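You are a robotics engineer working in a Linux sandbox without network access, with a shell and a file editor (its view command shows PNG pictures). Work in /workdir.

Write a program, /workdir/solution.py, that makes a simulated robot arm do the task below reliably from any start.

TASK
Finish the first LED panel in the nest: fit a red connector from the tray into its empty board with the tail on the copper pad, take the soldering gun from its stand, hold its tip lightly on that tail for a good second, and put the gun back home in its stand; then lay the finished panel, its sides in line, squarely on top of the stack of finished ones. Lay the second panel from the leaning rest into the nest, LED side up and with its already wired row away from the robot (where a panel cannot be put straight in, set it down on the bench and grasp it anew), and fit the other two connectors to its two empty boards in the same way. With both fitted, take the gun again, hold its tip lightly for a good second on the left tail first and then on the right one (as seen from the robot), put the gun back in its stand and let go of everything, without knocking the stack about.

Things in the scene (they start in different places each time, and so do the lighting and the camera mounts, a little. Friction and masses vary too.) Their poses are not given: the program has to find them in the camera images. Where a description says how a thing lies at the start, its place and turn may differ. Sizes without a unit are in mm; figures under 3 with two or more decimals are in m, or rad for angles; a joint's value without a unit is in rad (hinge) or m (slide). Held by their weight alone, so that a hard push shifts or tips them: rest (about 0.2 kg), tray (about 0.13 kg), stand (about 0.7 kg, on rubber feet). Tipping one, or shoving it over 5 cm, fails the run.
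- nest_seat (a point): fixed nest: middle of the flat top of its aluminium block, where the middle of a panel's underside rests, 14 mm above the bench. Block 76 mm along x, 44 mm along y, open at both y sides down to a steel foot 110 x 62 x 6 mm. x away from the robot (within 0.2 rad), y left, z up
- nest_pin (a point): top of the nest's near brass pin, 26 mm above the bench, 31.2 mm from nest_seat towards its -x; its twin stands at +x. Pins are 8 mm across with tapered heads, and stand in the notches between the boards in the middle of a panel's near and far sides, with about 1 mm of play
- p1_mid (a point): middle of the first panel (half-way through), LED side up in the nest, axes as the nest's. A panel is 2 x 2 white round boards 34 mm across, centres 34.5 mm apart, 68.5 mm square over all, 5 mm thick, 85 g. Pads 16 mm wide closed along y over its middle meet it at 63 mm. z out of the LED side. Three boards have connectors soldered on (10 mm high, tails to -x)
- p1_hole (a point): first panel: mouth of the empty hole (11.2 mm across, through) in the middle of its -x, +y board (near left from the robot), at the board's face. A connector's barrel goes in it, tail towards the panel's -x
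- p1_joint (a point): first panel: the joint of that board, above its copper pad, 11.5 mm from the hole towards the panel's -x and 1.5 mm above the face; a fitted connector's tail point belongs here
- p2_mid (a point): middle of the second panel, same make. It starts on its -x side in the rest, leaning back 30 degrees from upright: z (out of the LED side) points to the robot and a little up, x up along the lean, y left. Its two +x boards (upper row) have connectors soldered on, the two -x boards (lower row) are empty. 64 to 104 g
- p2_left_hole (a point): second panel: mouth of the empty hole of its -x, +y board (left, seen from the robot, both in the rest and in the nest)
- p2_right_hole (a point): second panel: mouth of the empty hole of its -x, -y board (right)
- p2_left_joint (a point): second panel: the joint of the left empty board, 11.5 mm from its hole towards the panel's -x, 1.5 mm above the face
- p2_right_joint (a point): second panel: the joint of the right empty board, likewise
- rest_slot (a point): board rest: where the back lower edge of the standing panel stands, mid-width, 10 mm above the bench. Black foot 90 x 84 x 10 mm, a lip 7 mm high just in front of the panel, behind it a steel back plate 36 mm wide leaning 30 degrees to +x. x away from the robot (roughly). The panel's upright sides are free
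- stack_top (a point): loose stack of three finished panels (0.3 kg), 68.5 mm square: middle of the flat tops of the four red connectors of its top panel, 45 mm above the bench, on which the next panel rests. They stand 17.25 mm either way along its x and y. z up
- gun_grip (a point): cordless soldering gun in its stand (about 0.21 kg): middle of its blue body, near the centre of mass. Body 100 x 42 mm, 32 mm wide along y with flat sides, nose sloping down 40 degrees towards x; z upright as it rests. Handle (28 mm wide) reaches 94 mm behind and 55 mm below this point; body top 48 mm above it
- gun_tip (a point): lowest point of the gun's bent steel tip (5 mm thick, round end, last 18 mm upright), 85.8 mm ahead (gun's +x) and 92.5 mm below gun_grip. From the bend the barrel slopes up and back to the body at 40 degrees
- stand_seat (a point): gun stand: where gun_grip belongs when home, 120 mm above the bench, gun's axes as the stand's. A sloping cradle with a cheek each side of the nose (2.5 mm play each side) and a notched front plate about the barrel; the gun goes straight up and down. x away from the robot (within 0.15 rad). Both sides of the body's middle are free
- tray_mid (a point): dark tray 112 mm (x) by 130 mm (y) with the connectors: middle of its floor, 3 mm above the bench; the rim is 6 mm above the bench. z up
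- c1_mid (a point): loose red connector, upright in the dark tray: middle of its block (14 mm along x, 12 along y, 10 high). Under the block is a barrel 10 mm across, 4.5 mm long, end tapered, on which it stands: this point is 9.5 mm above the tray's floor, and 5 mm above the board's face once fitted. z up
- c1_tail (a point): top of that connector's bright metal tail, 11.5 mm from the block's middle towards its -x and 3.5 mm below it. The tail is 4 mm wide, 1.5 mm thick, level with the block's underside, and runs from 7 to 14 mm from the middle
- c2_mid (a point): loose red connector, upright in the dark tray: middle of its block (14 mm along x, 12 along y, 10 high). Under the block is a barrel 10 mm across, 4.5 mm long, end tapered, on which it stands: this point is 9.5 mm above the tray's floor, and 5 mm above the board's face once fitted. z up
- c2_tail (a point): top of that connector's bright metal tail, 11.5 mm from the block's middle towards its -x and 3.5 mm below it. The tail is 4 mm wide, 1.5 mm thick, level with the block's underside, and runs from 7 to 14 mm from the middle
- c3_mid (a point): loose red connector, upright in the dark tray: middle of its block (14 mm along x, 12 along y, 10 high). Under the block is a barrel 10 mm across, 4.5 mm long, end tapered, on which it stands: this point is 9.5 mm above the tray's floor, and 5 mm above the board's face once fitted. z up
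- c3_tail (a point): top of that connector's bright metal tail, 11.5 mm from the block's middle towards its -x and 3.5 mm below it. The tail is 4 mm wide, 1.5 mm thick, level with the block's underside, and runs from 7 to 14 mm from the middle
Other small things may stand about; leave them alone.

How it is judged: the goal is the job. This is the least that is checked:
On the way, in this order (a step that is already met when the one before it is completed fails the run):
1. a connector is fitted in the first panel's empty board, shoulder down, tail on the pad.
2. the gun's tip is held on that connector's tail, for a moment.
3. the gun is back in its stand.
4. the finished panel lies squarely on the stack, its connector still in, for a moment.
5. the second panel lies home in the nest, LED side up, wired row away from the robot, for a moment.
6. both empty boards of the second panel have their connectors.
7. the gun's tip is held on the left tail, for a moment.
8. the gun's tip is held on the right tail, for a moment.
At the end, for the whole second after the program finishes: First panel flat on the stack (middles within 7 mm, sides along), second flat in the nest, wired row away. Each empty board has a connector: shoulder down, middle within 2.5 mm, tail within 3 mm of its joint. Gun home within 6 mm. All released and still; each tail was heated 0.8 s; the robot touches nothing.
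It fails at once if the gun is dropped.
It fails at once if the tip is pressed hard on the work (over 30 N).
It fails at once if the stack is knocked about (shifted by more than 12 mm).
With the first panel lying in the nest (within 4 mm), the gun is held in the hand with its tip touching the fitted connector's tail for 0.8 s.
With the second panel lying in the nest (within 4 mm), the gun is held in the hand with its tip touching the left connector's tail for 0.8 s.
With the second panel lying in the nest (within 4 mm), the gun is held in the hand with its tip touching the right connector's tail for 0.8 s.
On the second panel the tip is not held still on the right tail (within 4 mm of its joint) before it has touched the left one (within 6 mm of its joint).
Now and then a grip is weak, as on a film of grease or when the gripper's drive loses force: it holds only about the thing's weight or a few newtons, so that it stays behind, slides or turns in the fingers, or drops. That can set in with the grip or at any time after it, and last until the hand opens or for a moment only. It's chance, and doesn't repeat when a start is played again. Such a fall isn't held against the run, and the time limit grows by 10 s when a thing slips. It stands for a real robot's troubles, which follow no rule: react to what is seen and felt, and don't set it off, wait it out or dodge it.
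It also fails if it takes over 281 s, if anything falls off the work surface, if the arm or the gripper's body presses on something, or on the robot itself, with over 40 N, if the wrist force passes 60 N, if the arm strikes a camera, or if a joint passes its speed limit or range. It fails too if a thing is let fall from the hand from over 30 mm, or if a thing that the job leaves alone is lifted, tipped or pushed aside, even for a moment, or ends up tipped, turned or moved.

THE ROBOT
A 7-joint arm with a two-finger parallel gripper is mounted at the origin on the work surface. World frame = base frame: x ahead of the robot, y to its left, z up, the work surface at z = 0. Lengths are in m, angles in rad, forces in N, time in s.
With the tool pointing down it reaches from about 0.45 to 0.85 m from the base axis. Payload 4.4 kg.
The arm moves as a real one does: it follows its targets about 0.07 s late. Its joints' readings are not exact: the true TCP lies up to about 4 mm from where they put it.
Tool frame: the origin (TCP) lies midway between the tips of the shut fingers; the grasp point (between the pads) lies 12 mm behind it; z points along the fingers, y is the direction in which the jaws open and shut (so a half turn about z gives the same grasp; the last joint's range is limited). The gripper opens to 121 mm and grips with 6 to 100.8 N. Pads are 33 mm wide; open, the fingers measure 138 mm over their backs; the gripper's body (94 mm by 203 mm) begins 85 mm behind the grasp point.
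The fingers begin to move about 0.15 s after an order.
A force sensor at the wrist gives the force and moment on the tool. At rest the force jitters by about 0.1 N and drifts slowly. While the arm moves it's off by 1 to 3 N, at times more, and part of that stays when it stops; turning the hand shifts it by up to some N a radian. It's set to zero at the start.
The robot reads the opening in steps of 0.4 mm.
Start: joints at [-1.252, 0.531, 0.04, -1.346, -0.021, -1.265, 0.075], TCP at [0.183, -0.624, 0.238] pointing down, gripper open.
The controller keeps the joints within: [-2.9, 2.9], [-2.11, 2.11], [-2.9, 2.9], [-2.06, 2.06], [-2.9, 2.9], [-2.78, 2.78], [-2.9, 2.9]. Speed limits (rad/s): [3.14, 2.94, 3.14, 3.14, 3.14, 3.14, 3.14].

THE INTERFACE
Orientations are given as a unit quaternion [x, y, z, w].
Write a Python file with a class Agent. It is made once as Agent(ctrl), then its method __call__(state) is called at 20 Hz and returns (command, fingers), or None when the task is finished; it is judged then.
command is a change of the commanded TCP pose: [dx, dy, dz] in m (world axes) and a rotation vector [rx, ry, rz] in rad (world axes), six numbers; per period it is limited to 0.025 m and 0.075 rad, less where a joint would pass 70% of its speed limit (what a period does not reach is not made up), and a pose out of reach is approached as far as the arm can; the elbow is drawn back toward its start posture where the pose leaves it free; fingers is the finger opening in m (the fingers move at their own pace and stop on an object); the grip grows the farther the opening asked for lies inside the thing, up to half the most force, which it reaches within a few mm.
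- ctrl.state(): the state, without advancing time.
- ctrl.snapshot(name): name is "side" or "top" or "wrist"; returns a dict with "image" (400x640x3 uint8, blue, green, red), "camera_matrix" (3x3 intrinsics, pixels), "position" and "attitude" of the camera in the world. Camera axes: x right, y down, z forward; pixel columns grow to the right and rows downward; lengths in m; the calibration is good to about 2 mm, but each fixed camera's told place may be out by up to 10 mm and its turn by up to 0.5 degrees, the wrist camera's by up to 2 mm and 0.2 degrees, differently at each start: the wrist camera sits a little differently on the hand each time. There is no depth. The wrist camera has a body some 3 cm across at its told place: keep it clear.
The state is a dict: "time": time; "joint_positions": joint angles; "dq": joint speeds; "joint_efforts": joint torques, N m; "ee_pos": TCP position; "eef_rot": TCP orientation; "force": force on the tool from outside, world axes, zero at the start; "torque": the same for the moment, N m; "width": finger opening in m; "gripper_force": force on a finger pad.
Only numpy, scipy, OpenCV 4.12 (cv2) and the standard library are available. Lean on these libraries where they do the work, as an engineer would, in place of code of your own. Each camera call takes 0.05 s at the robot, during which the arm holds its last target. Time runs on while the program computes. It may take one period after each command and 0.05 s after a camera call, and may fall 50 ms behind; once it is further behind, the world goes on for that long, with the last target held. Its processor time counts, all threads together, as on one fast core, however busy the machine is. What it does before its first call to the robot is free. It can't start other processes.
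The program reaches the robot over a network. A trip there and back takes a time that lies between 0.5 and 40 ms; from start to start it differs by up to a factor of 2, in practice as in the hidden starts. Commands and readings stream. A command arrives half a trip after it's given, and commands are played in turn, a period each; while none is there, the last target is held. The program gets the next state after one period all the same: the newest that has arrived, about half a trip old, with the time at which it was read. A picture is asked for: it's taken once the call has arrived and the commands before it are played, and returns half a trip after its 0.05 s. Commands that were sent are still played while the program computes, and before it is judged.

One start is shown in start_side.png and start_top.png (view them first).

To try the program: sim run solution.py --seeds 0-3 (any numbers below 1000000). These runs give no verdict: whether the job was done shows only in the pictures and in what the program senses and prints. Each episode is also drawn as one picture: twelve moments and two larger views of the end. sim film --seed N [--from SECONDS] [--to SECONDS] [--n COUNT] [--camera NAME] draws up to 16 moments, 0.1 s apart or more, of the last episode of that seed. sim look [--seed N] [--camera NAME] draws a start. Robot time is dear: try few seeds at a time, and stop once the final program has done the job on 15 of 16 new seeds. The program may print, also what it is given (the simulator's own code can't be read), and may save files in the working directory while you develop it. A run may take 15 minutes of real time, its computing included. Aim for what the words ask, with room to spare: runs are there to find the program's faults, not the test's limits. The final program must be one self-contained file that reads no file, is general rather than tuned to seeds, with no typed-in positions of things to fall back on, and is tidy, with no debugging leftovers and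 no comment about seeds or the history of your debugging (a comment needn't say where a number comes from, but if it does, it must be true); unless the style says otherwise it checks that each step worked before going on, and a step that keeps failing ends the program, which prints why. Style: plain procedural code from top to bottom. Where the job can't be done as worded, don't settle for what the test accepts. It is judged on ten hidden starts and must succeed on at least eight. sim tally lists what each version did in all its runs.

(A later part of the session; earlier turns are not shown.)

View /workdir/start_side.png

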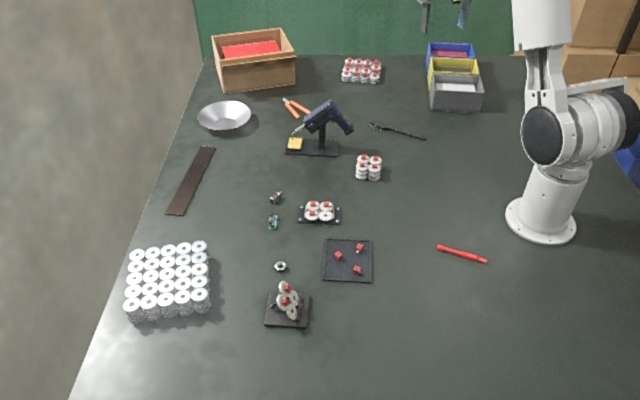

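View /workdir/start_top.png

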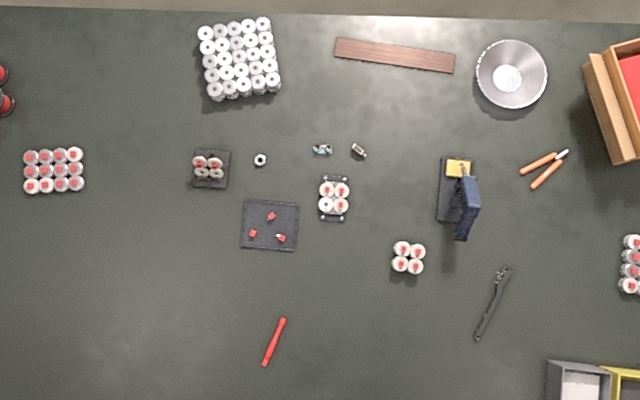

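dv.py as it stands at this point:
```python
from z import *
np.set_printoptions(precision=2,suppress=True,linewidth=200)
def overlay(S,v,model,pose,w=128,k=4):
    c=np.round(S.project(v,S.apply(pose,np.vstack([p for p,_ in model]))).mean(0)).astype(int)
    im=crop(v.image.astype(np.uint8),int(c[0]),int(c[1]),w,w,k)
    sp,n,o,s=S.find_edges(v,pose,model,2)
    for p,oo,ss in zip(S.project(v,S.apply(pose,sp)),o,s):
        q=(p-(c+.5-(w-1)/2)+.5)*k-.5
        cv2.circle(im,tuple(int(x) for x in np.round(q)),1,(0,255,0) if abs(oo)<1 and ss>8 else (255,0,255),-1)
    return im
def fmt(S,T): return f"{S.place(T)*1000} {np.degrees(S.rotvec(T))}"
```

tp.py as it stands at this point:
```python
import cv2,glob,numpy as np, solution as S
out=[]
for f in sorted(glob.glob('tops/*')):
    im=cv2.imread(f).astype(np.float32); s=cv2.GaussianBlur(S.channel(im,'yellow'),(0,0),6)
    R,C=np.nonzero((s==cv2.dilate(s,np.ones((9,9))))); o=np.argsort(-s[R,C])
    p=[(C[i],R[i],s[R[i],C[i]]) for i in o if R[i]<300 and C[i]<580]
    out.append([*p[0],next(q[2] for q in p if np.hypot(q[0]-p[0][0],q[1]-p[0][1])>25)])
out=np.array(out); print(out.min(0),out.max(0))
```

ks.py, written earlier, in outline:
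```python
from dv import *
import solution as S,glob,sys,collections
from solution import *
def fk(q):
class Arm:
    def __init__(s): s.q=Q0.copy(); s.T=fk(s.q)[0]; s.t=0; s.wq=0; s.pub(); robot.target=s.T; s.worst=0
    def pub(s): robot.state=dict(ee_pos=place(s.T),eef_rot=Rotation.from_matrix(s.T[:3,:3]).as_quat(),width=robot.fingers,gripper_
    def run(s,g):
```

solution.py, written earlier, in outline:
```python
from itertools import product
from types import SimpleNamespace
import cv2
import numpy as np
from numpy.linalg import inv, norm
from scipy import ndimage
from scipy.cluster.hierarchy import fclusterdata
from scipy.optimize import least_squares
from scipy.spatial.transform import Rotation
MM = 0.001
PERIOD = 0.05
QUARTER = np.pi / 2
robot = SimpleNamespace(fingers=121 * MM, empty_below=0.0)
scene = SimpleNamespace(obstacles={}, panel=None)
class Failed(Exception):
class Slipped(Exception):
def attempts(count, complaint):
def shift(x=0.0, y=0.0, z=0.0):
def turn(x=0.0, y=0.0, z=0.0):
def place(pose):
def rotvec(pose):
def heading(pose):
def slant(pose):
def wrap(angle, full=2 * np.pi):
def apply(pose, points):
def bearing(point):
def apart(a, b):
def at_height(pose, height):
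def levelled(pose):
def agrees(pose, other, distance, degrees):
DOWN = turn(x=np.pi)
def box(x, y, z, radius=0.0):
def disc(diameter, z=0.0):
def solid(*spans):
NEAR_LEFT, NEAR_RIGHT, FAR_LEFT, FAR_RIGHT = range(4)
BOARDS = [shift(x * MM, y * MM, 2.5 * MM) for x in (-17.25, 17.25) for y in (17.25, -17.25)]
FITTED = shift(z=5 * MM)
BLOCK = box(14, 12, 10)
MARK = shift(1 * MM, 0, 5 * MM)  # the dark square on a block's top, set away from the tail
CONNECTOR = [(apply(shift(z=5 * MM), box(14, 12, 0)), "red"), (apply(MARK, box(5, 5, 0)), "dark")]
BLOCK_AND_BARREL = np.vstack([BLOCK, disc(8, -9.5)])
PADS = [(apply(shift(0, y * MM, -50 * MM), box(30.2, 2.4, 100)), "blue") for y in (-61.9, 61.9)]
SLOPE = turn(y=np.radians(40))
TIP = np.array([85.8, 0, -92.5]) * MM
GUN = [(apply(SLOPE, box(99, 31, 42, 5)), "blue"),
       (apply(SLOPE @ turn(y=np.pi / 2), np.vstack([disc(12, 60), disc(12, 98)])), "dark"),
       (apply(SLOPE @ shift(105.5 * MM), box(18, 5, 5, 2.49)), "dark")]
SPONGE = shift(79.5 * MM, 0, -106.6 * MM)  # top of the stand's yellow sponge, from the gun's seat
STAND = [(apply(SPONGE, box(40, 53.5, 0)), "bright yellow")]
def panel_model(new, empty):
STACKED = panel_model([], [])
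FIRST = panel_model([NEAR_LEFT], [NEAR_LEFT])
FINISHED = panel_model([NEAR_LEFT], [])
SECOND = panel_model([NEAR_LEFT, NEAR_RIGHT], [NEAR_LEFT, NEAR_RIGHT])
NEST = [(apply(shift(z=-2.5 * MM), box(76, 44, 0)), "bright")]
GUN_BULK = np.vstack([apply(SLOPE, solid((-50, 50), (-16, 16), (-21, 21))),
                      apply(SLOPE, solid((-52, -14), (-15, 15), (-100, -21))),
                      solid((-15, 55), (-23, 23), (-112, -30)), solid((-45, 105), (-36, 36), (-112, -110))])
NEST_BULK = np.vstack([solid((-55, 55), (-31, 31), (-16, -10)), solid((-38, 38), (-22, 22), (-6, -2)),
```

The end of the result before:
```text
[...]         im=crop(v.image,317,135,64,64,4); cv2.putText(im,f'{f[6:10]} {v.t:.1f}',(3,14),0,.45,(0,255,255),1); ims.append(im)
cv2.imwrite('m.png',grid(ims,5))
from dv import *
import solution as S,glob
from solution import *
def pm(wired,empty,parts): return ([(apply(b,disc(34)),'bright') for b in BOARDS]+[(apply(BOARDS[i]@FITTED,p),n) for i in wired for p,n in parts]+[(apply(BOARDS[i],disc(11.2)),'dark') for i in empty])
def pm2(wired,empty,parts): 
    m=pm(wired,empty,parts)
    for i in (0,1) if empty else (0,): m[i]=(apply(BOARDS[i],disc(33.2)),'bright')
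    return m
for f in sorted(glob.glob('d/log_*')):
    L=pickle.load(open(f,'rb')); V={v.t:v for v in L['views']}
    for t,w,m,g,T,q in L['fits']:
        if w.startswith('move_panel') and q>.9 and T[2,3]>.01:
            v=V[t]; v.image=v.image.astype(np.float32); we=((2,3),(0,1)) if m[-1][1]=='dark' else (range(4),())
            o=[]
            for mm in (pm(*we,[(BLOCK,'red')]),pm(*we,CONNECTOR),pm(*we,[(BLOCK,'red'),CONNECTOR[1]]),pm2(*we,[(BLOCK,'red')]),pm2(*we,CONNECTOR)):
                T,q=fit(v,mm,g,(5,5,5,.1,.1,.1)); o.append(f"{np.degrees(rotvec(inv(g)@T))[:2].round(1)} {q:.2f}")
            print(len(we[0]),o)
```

```bash
cd /workdir && grep -l find_layout t*.py; python3 -c "
import pickle; p=pickle.load(open('d/p0.pkl','rb')); print(type(p), p.keys() if hasattr(p,'keys') else [type(x) for x in p])"; time (seq 300 363 | xargs -P4 -I{} sh -c 'f=$(sim look --seed {} --camera top | grep -o "/workdir[^ ]*png"); cp $f tops/{}.png'); ls tops | wc -l
```

```text
t6.py
<class 'dict'> dict_keys(['top', 'side', 'wrist'])
100

real	0m41.173s
user	0m2.129s
sys	0m0.575s
```

```bash
cd /workdir && cat > tl.py <<'E'
from dv import *
import solution as S, glob
p=pickle.load(open('d/p0.pkl','rb'))['top']; R=[];N=[]
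for f in sorted(glob.glob('tops/*')):
    v=S.make_view(dict(p,image=cv2.imread(f)))
    try:
        r=S.find_layout(v); R.append(np.r_[np.array(r)[:,:2].ravel(),S.find_spare_place(v,r[0])[:2]]); N.append(f)
    except S.Failed as e: print(f,e)
R=np.array(R)*1000; print(len(R)); 
for k in (0,1,2,-3,-2,-1): print(np.sort(R,0)[k].round())
print([N[i][5:-4] for i in R.argmin(0)],[N[i][5:-4] for i in R.argmax(0)])
E
python3 tl.py; python3 tp.py
```

```text
100
[ 422.   68.  518.  241.  532.  -97.  378. -267.  626. -374.  354.  259.]
[ 423.   91.  519.  258.  532.  -83.  385. -253.  631. -348.  354.  286.]
[ 423.   95.  525.  260.  534.  -75.  404. -243.  634. -343.  365.  299.]
[ 554.  218.  672.  400.  640.   38.  534. -110.  731. -207.  471.  402.]
[ 557.  219.  672.  401.  649.   38.  537. -104.  735. -202.  477.  406.]
[ 558.  235.  689.  407.  651.   50.  546.  -96.  753. -196.  487.  406.]
['319', '27', '313', '307', '332', '343', '320', '348', '320', '333', '313', '27'] ['339', '302', '346', '302', '360', '304', '18', '321', '360', '10', '14', '326']
[409.         129.          28.8519516    6.35630941] [482.         180.          49.05350876  15.99406242]
```

```bash
cd /workdir && md5sum solution.py; awk 'length>120' solution.py; sim run solution.py --seeds 313,320,346,360 | tee f1.txt; sim tally | tail -1
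```

```text
632ccb0a6118edd04a2b07a8a8328b88  solution.py
seed 313: ran (159.32 s, 0.16 s of it while the program computed)
  peaks (forces smoothed over 0.04 s; joint_speed as a share of its limit): {'wrist_N': 9.6, 'joint_speed': 0.58}
  printed:
    Job done.
seed 320: ran (174.33 s, 0.15 s of it while the program computed)
  peaks (forces smoothed over 0.04 s; joint_speed as a share of its limit): {'wrist_N': 12.07, 'joint_speed': 0.42}
  printed:
    Job done.
seed 346: ran (166.62 s, 0.16 s of it while the program computed)
  peaks (forces smoothed over 0.04 s; joint_speed as a share of its limit): {'wrist_N': 6.72, 'joint_speed': 0.51}
  printed:
    A connector slipped.
    Job done.
seed 360: ran (148.42 s, 0.17 s of it while the program computed)
  peaks (forces smoothed over 0.04 s; joint_speed as a share of its limit): {'wrist_N': 10.15, 'joint_speed': 0.42}
  printed:
    Job done.
seed 313 drawn, picture: /workdir/pics/film_61_313.png
seed 320 drawn, picture: /workdir/pics/film_61_320.png
seed 346 drawn, picture: /workdir/pics/film_61_346.png
seed 360 drawn, picture: /workdir/pics/film_61_360.png
4 run
version 21, solution.py as it stands: 4 runs, on seeds 313,320,346,360; peak wrist force 12 N, highest fall 0 mm, largest shift of a thing to be left alone 0 mm
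```

```bash
cd /workdir && sim run solution.py --seeds 208-211 | tee f2.txt; sim tally | tail -1; cat > ends.py <<'E'
import cv2,re,sys,numpy as np
ims=[]
for f in sys.argv[1:]:
    for p in re.findall(r'/workdir/pics/\S+png',open(f).read()):
        im=cv2.imread(p); w=im[740:980,0:400]; t=im[800:1040,700:1120]
        x=np.hstack([w,t]).copy(); cv2.putText(x,p.split('_')[-1][:-4],(130,20),0,.6,(0,255,255),2); ims.append(x)
cv2.imwrite('m.png',cv2.resize(np.vstack([np.hstack(ims[i:i+2]) for i in range(0,len(ims),2)]),None,fx=1.2,fy=1.2,interpolation=cv2.INTER_CUBIC))
E
python3 ends.py f1.txt f2.txt
```

View /workdir/m.png

```text
seed 208: ran (149.27 s, 0.17 s of it while the program computed)
  peaks (forces smoothed over 0.04 s; joint_speed as a share of its limit): {'wrist_N': 11.7, 'joint_speed': 0.47}
  printed:
    Job done.
seed 209: ran (174.39 s, 0.18 s of it while the program computed)
  peaks (forces smoothed over 0.04 s; joint_speed as a share of its limit): {'wrist_N': 12.45, 'joint_speed': 0.42}
  printed:
    Job done.
seed 210: ran (170.55 s, 0.14 s of it while the program computed)
  peaks (forces smoothed over 0.04 s; joint_speed as a share of its limit): {'wrist_N': 9.6, 'joint_speed': 0.42}
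  printed:
    Job done.
seed 211: ran (175.21 s, 0.17 s of it while the program computed)
  peaks (forces smoothed over 0.04 s; joint_speed as a share of its limit): {'wrist_N': 10.89, 'joint_speed': 0.42}
  printed:
    Job done.
seed 208 drawn, picture: /workdir/pics/film_65_208.png
seed 209 drawn, picture: /workdir/pics/film_65_209.png
seed 210 drawn, picture: /workdir/pics/film_65_210.png
seed 211 drawn, picture: /workdir/pics/film_65_211.png
4 run
version 21, solution.py as it stands: 8 runs, on seeds 208-211,313,320,346,360; peak wrist force 12 N, highest fall 0 mm, largest shift of a thing to be left alone 0 mm
```

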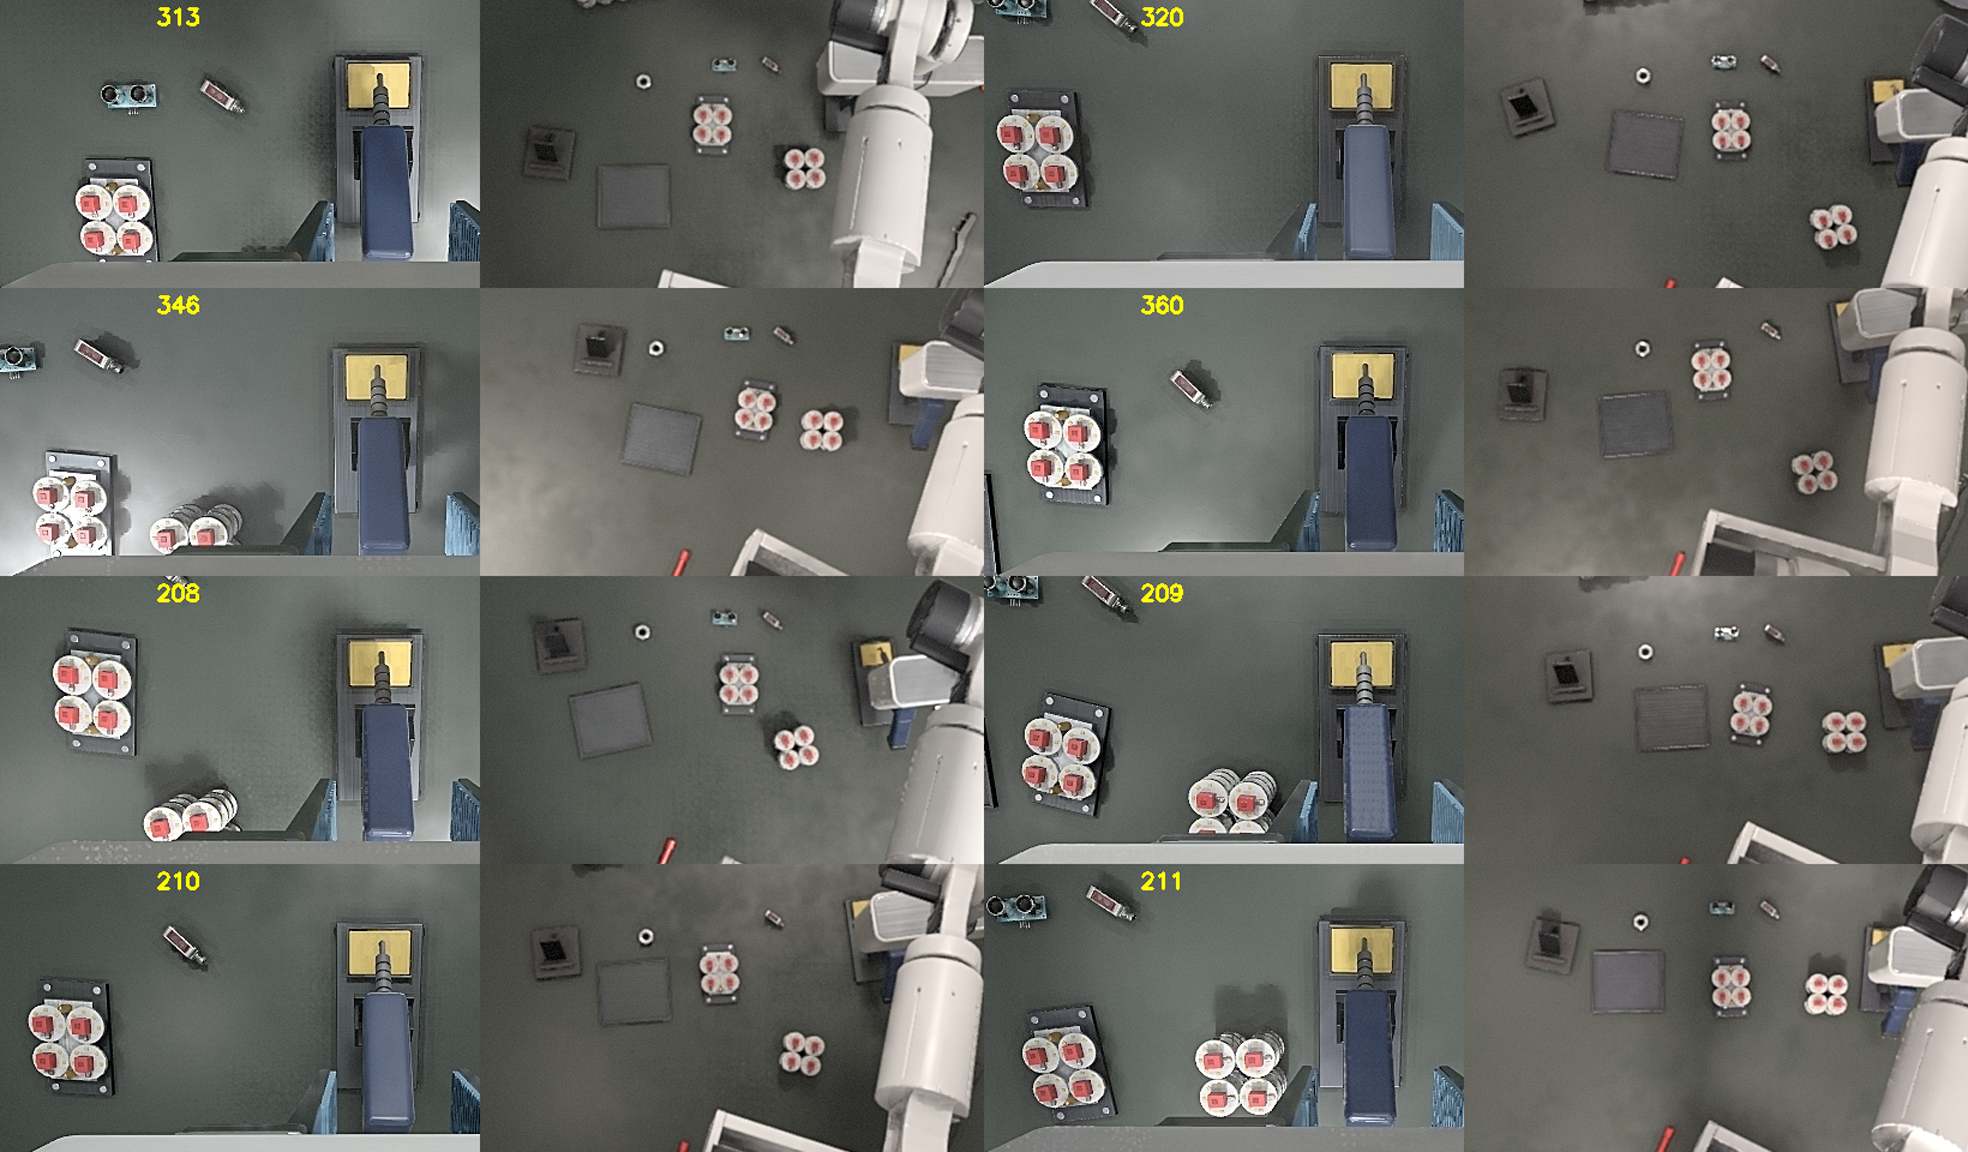

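```bash
cd /workdir && cat > qt.py <<'E'
from ks import *
p=pickle.load(open('d/p0.pkl','rb'))['top']; rng=np.random.default_rng(1); load('d/log_4218_1643_503.pkl'); out=[]
for f in sorted(glob.glob('tops/*')):
    v=S.make_view(dict(p,image=cv2.imread(f))); tray,rest,nest,stack,sp=S.find_layout(v)
    scene.bench=0; scene.nest=shift(nest[0]-.006,nest[1]+.006,.0165)@turn(z=rng.uniform(-.2,.2)); scene.stack=shift(*stack[:2],.0325)@turn(z=rng.uniform(-.3,.3))
    scene.stand=shift(*sp)@turn(z=rng.uniform(-.15,.15))@inv(SPONGE)
    scene.obstacles={"gun": apply(scene.stand, GUN_BULK), "nest": apply(scene.nest, NEST_BULK),"stack": apply(scene.stack, STACK_BULK)}
    goals=sorted([scene.stack@shift(z=.015)@turn(z=k*QUARTER) for k in range(4)],key=lambda g:abs(heading(g)))
    try:
        g,grip=plan_panel(scene.nest,goals,(0,2,1,3)); k=next((i for i,x in enumerate(goals) if x is g),9)
    except Failed: k=-1
    out.append(k)
print(collections.Counter(out))
E
python3 qt.py; sim run solution.py --seeds 212-215 | tee f3.txt; sim tally | tail -1
```

```text
Counter({0: 86, 1: 12, 9: 2})
seed 212: ran (167.97 s, 0.16 s of it while the program computed)
  peaks (forces smoothed over 0.04 s; joint_speed as a share of its limit): {'wrist_N': 11.32, 'joint_speed': 0.45}
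  printed:
    A panel slipped.
    Job done.
seed 213: ran (150.99 s, 0.16 s of it while the program computed)
  peaks (forces smoothed over 0.04 s; joint_speed as a share of its limit): {'wrist_N': 10.92, 'joint_speed': 0.46}
  printed:
    Job done.
seed 214: ran (199.77 s, 0.56 s of it while the program computed)
  peaks (forces smoothed over 0.04 s; joint_speed as a share of its limit): {'wrist_N': 11.08, 'joint_speed': 0.54}
  printed:
    A panel slipped.
    Job done.
seed 215: ran (164.84 s, 0.17 s of it while the program computed)
  peaks (forces smoothed over 0.04 s; joint_speed as a share of its limit): {'wrist_N': 11.53, 'joint_speed': 0.45}
  printed:
    Job done.
seed 212 drawn, picture: /workdir/pics/film_69_212.png
seed 213 drawn, picture: /workdir/pics/film_69_213.png
seed 214 drawn, picture: /workdir/pics/film_69_214.png
seed 215 drawn, picture: /workdir/pics/film_69_215.png
4 run
version 21, solution.py as it stands: 12 runs, on seeds 208-215,313,320,346,360; peak wrist force 12 N, highest fall 5 mm, largest shift of a thing to be left alone 0 mm
```

```bash
cd /workdir && sim run solution.py --seeds 216-219 | tee f4.txt; sim tally | tail -1; python3 ends.py f3.txt f4.txt
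```

View /workdir/m.png

View /workdir/pics/film_69_214.png

```text
seed 216: ran (216.3 s, 0.53 s of it while the program computed)
  peaks (forces smoothed over 0.04 s; joint_speed as a share of its limit): {'wrist_N': 8.17, 'joint_speed': 0.41}
  printed:
    The gun is not steady in the hand.
    Job done.
seed 217: ran (176.62 s, 0.15 s of it while the program computed)
  peaks (forces smoothed over 0.04 s; joint_speed as a share of its limit): {'wrist_N': 10.66, 'joint_speed': 0.47}
  printed:
    Job done.
seed 218: ran (168.57 s, 0.16 s of it while the program computed)
  peaks (forces smoothed over 0.04 s; joint_speed as a share of its limit): {'wrist_N': 12.23, 'joint_speed': 0.4}
  printed:
    Job done.
seed 219: ran (150.72 s, 0.16 s of it while the program computed)
  peaks (forces smoothed over 0.04 s; joint_speed as a share of its limit): {'wrist_N': 7.77, 'joint_speed': 0.42}
  printed:
    Job done.
seed 216 drawn, picture: /workdir/pics/film_73_216.png
seed 217 drawn, picture: /workdir/pics/film_73_217.png
seed 218 drawn, picture: /workdir/pics/film_73_218.png
seed 219 drawn, picture: /workdir/pics/film_73_219.png
4 run
version 21, solution.py as it stands: 16 runs, on seeds 208-219,313,320,346,360; peak wrist force 12 N, highest fall 5 mm, largest shift of a thing to be left alone 0 mm
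```

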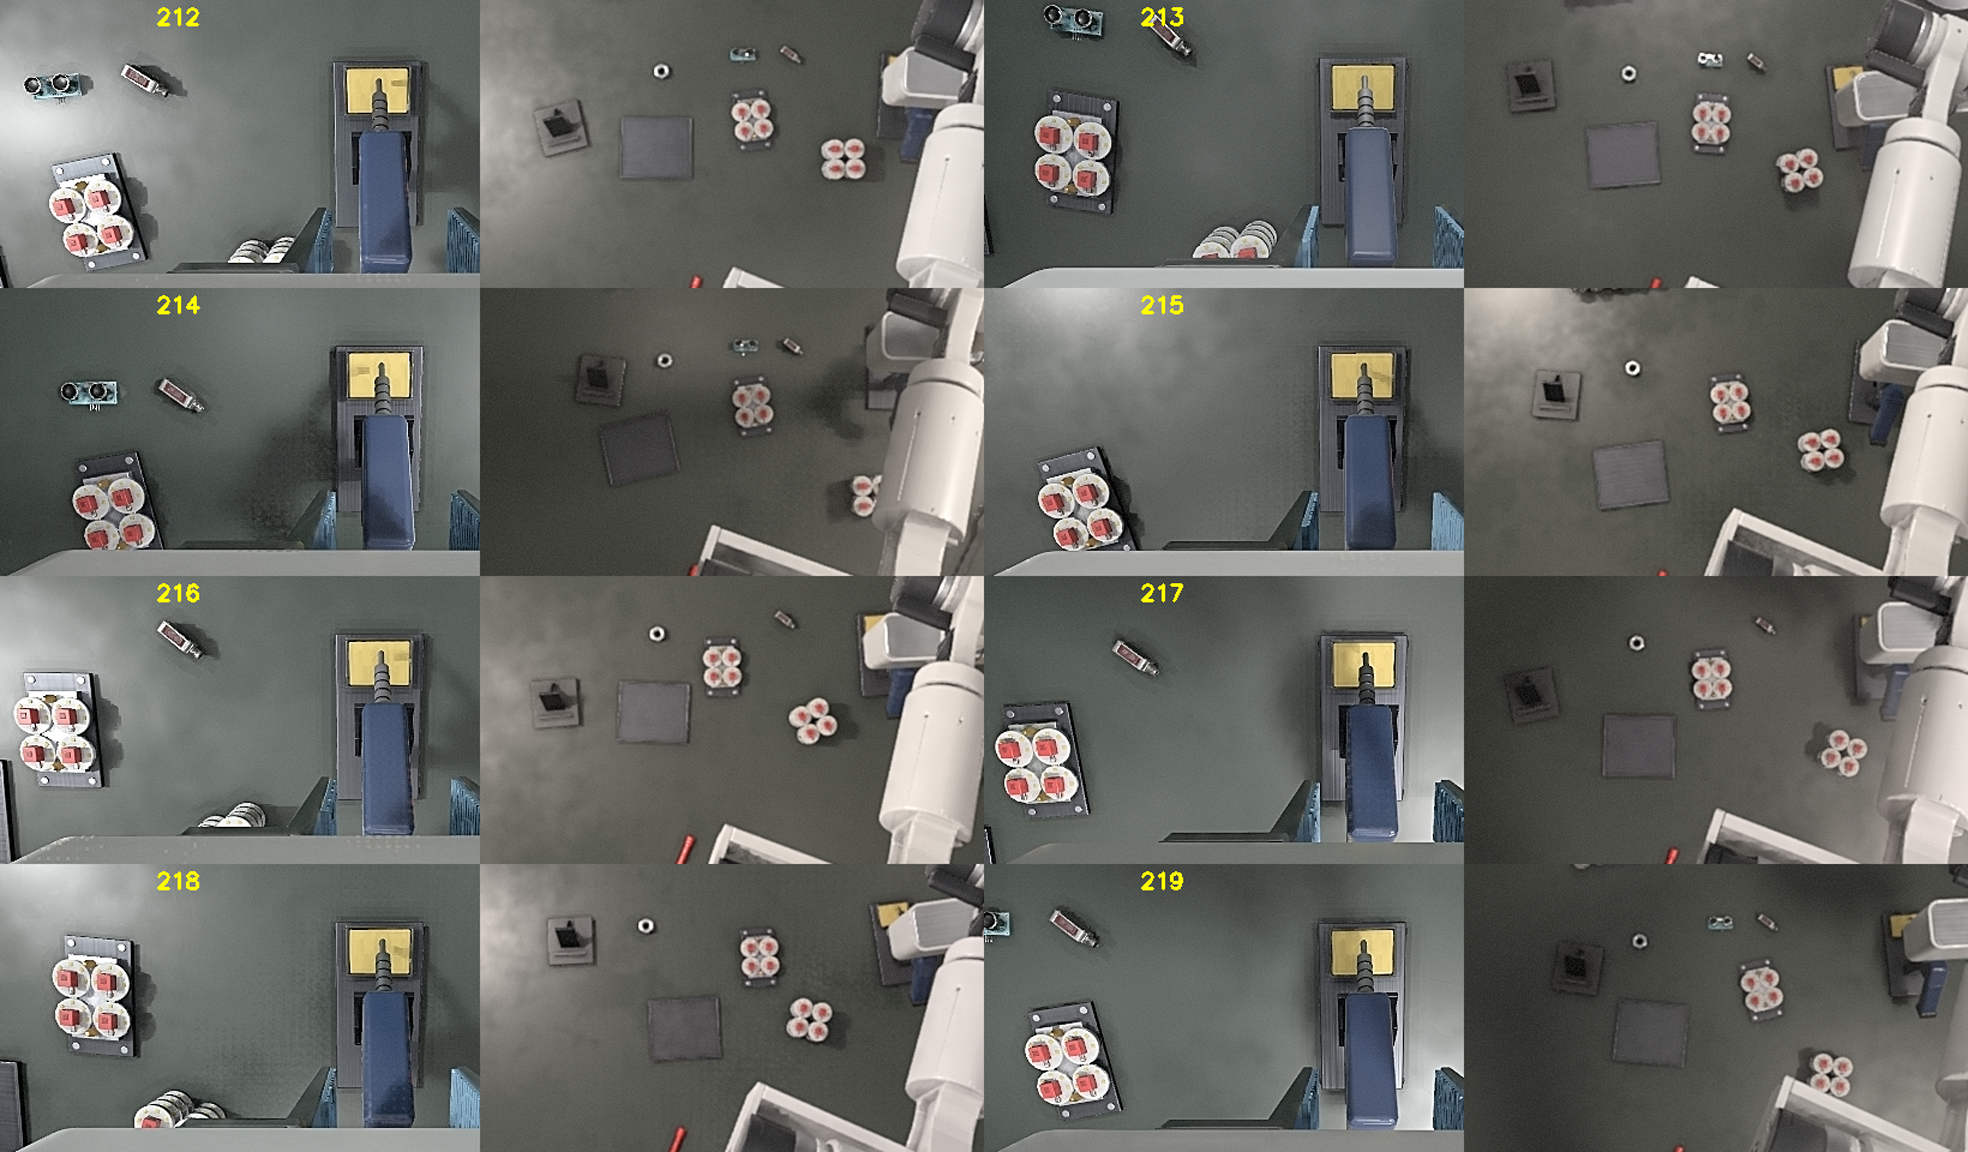

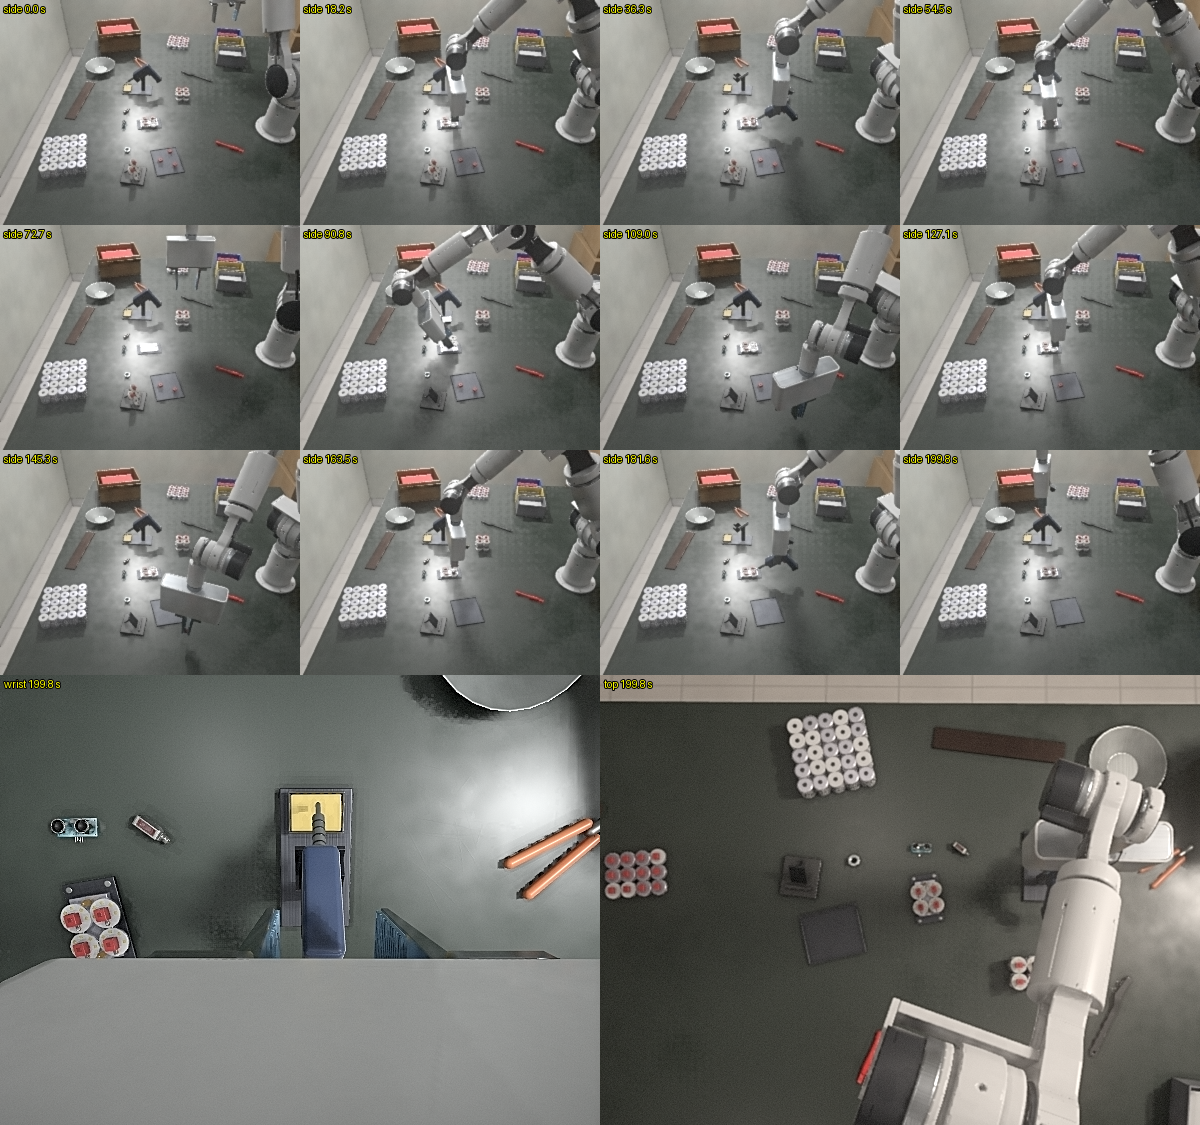

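```bash
cd /workdir && a=$(sim film --seed 214 --from 55 --to 70 --n 16 --camera wrist | grep -o '/workdir.*png'); b=$(sim film --seed 212 --from 50 --to 110 --n 16 --camera wrist | grep -o '/workdir.*png'); python3 -c "
import cv2,numpy as np; cv2.imwrite('m.png',np.hstack([cv2.imread('$a'),cv2.imread('$b')]))"; md5sum solution.py; wc -l solution.py
```

View /workdir/m.png

```text
632ccb0a6118edd04a2b07a8a8328b88  solution.py
1135 solution.py
```

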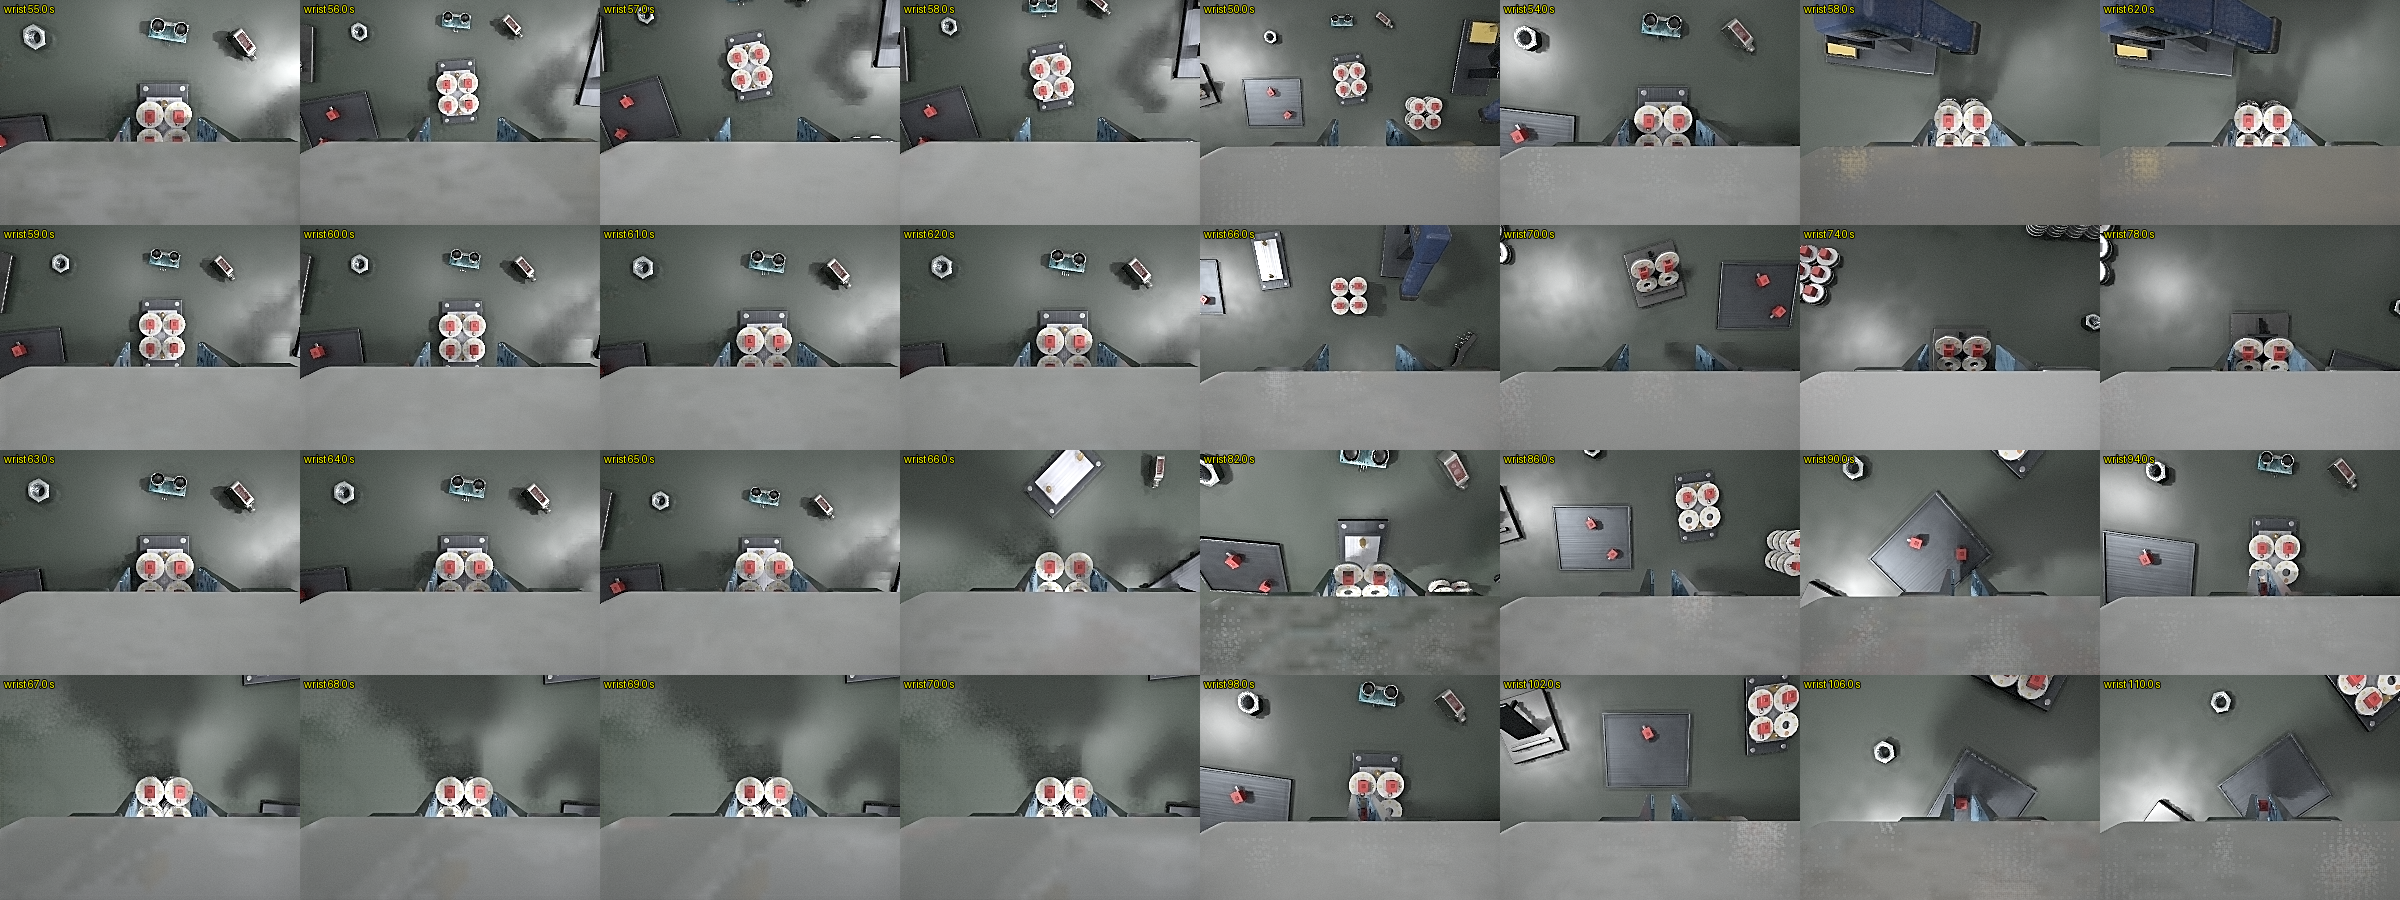

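```bash
cd /workdir && for s in 213 215 216 217 218 219 210 313 320 360; do f=$(sim film --seed $s --from 54 --to 99 --n 16 --camera wrist | grep -o '/workdir.*png'); cp $f d/q$s.png; done; python3 - <<'E'
import cv2,numpy as np
rows=[]
for s in (213,215,216,217,218,219,210,313,320,360):
    im=cv2.imread(f'/workdir/d/q{s}.png'); T=[im[r*225:r*225+150,c*300+30:c*300+270] for r in range(4) for c in range(4)]
    x=np.hstack(T[8:] if s==216 else T[:8]).copy(); cv2.putText(x,str(s),(5,140),0,.6,(0,255,255),2); rows.append(x)
cv2.imwrite('/workdir/m.png',np.vstack(rows))
E
```

View /workdir/m.png

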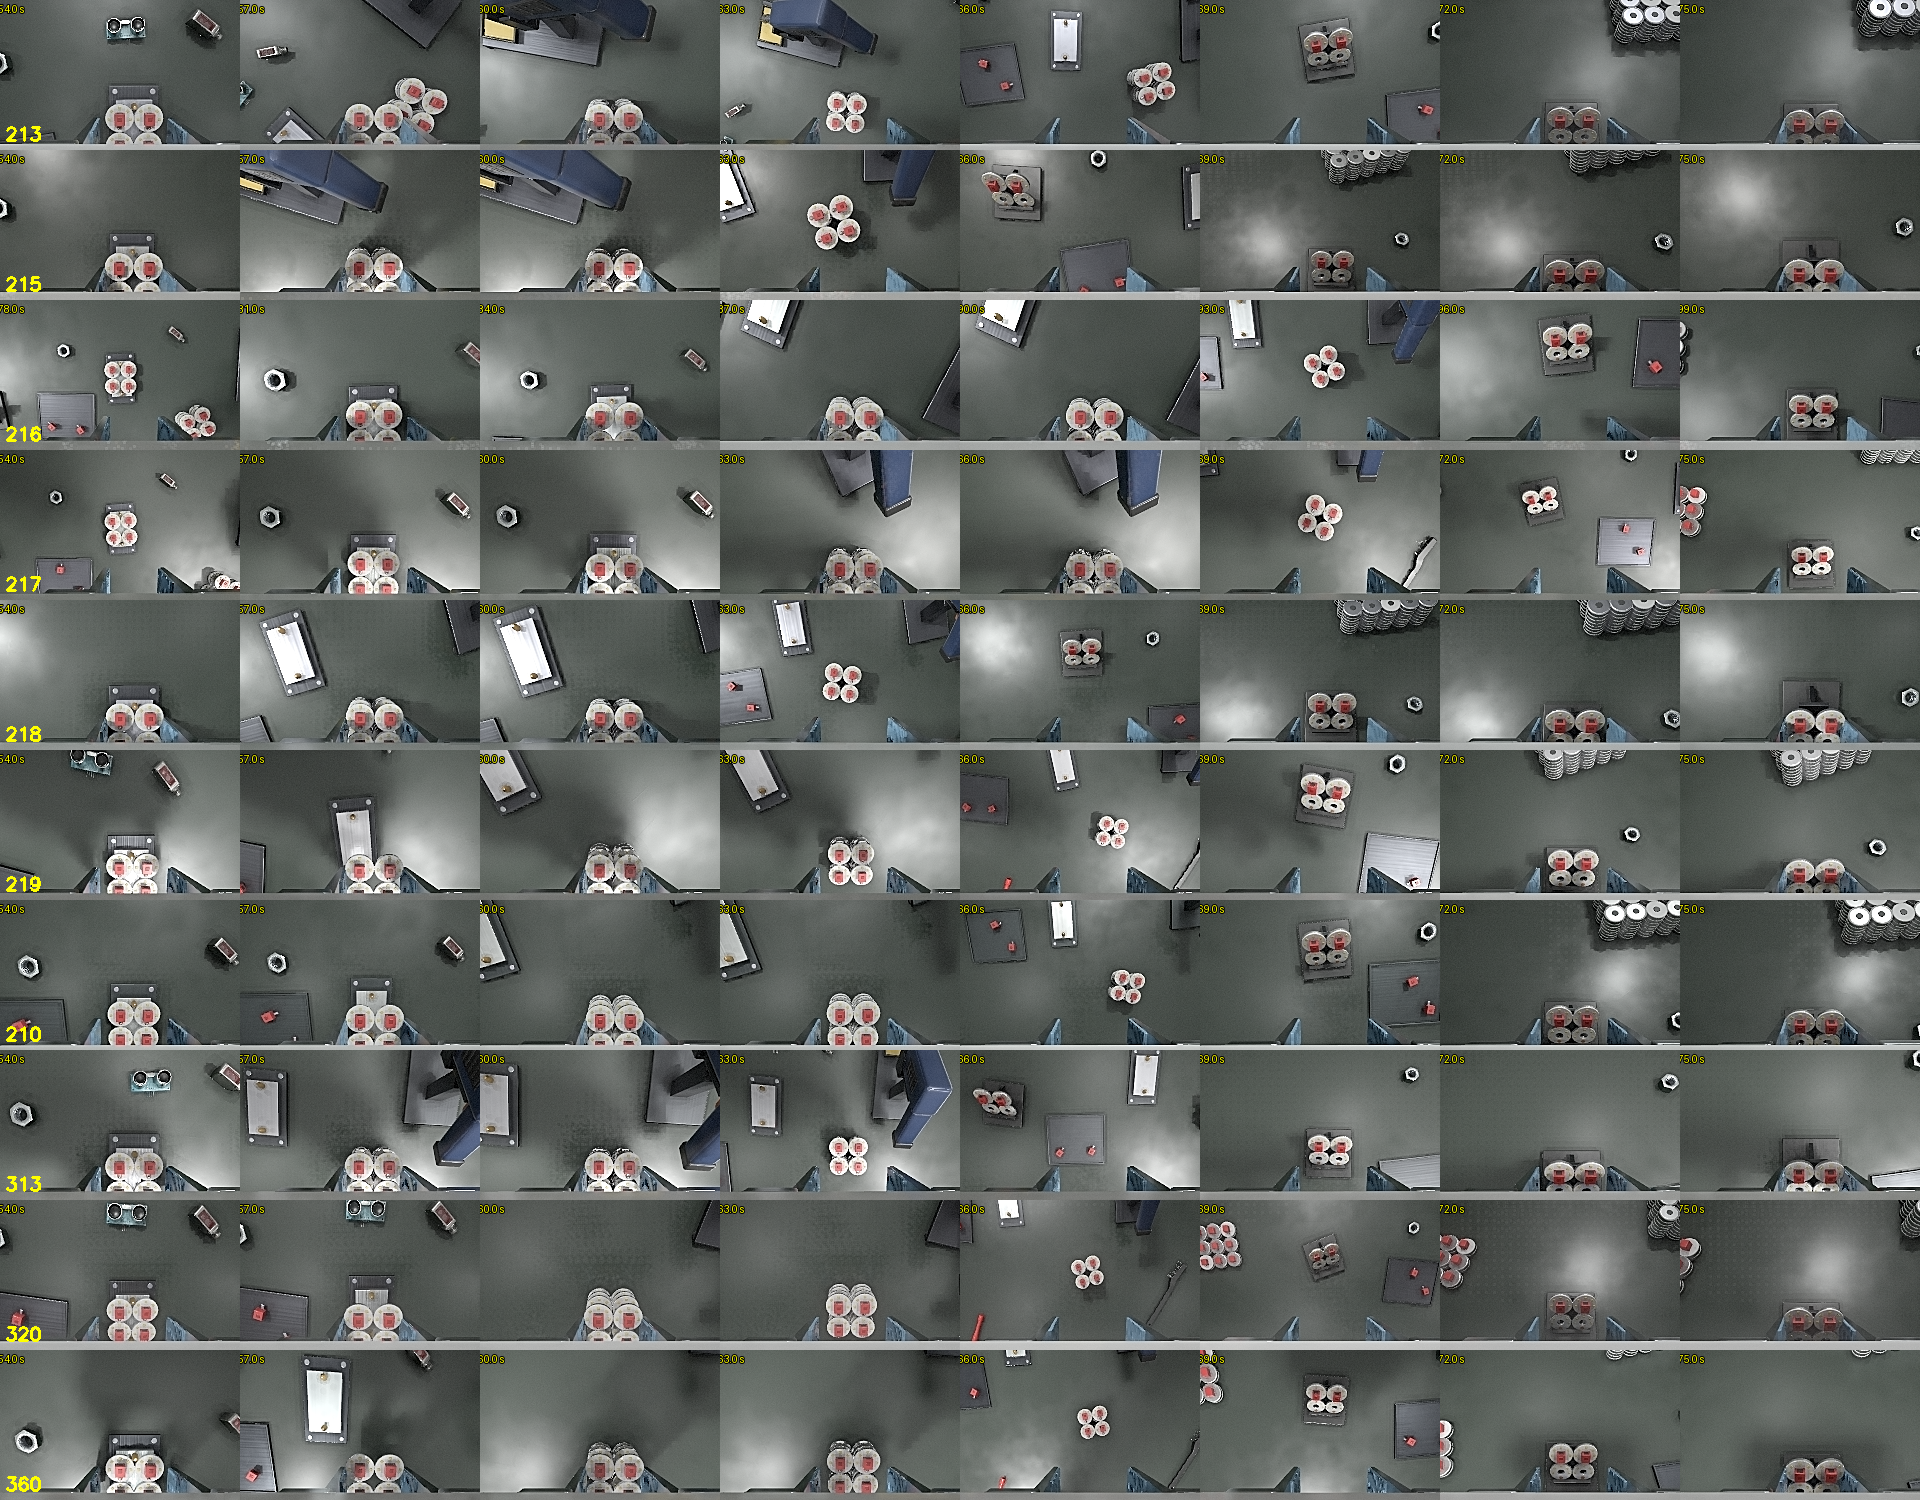

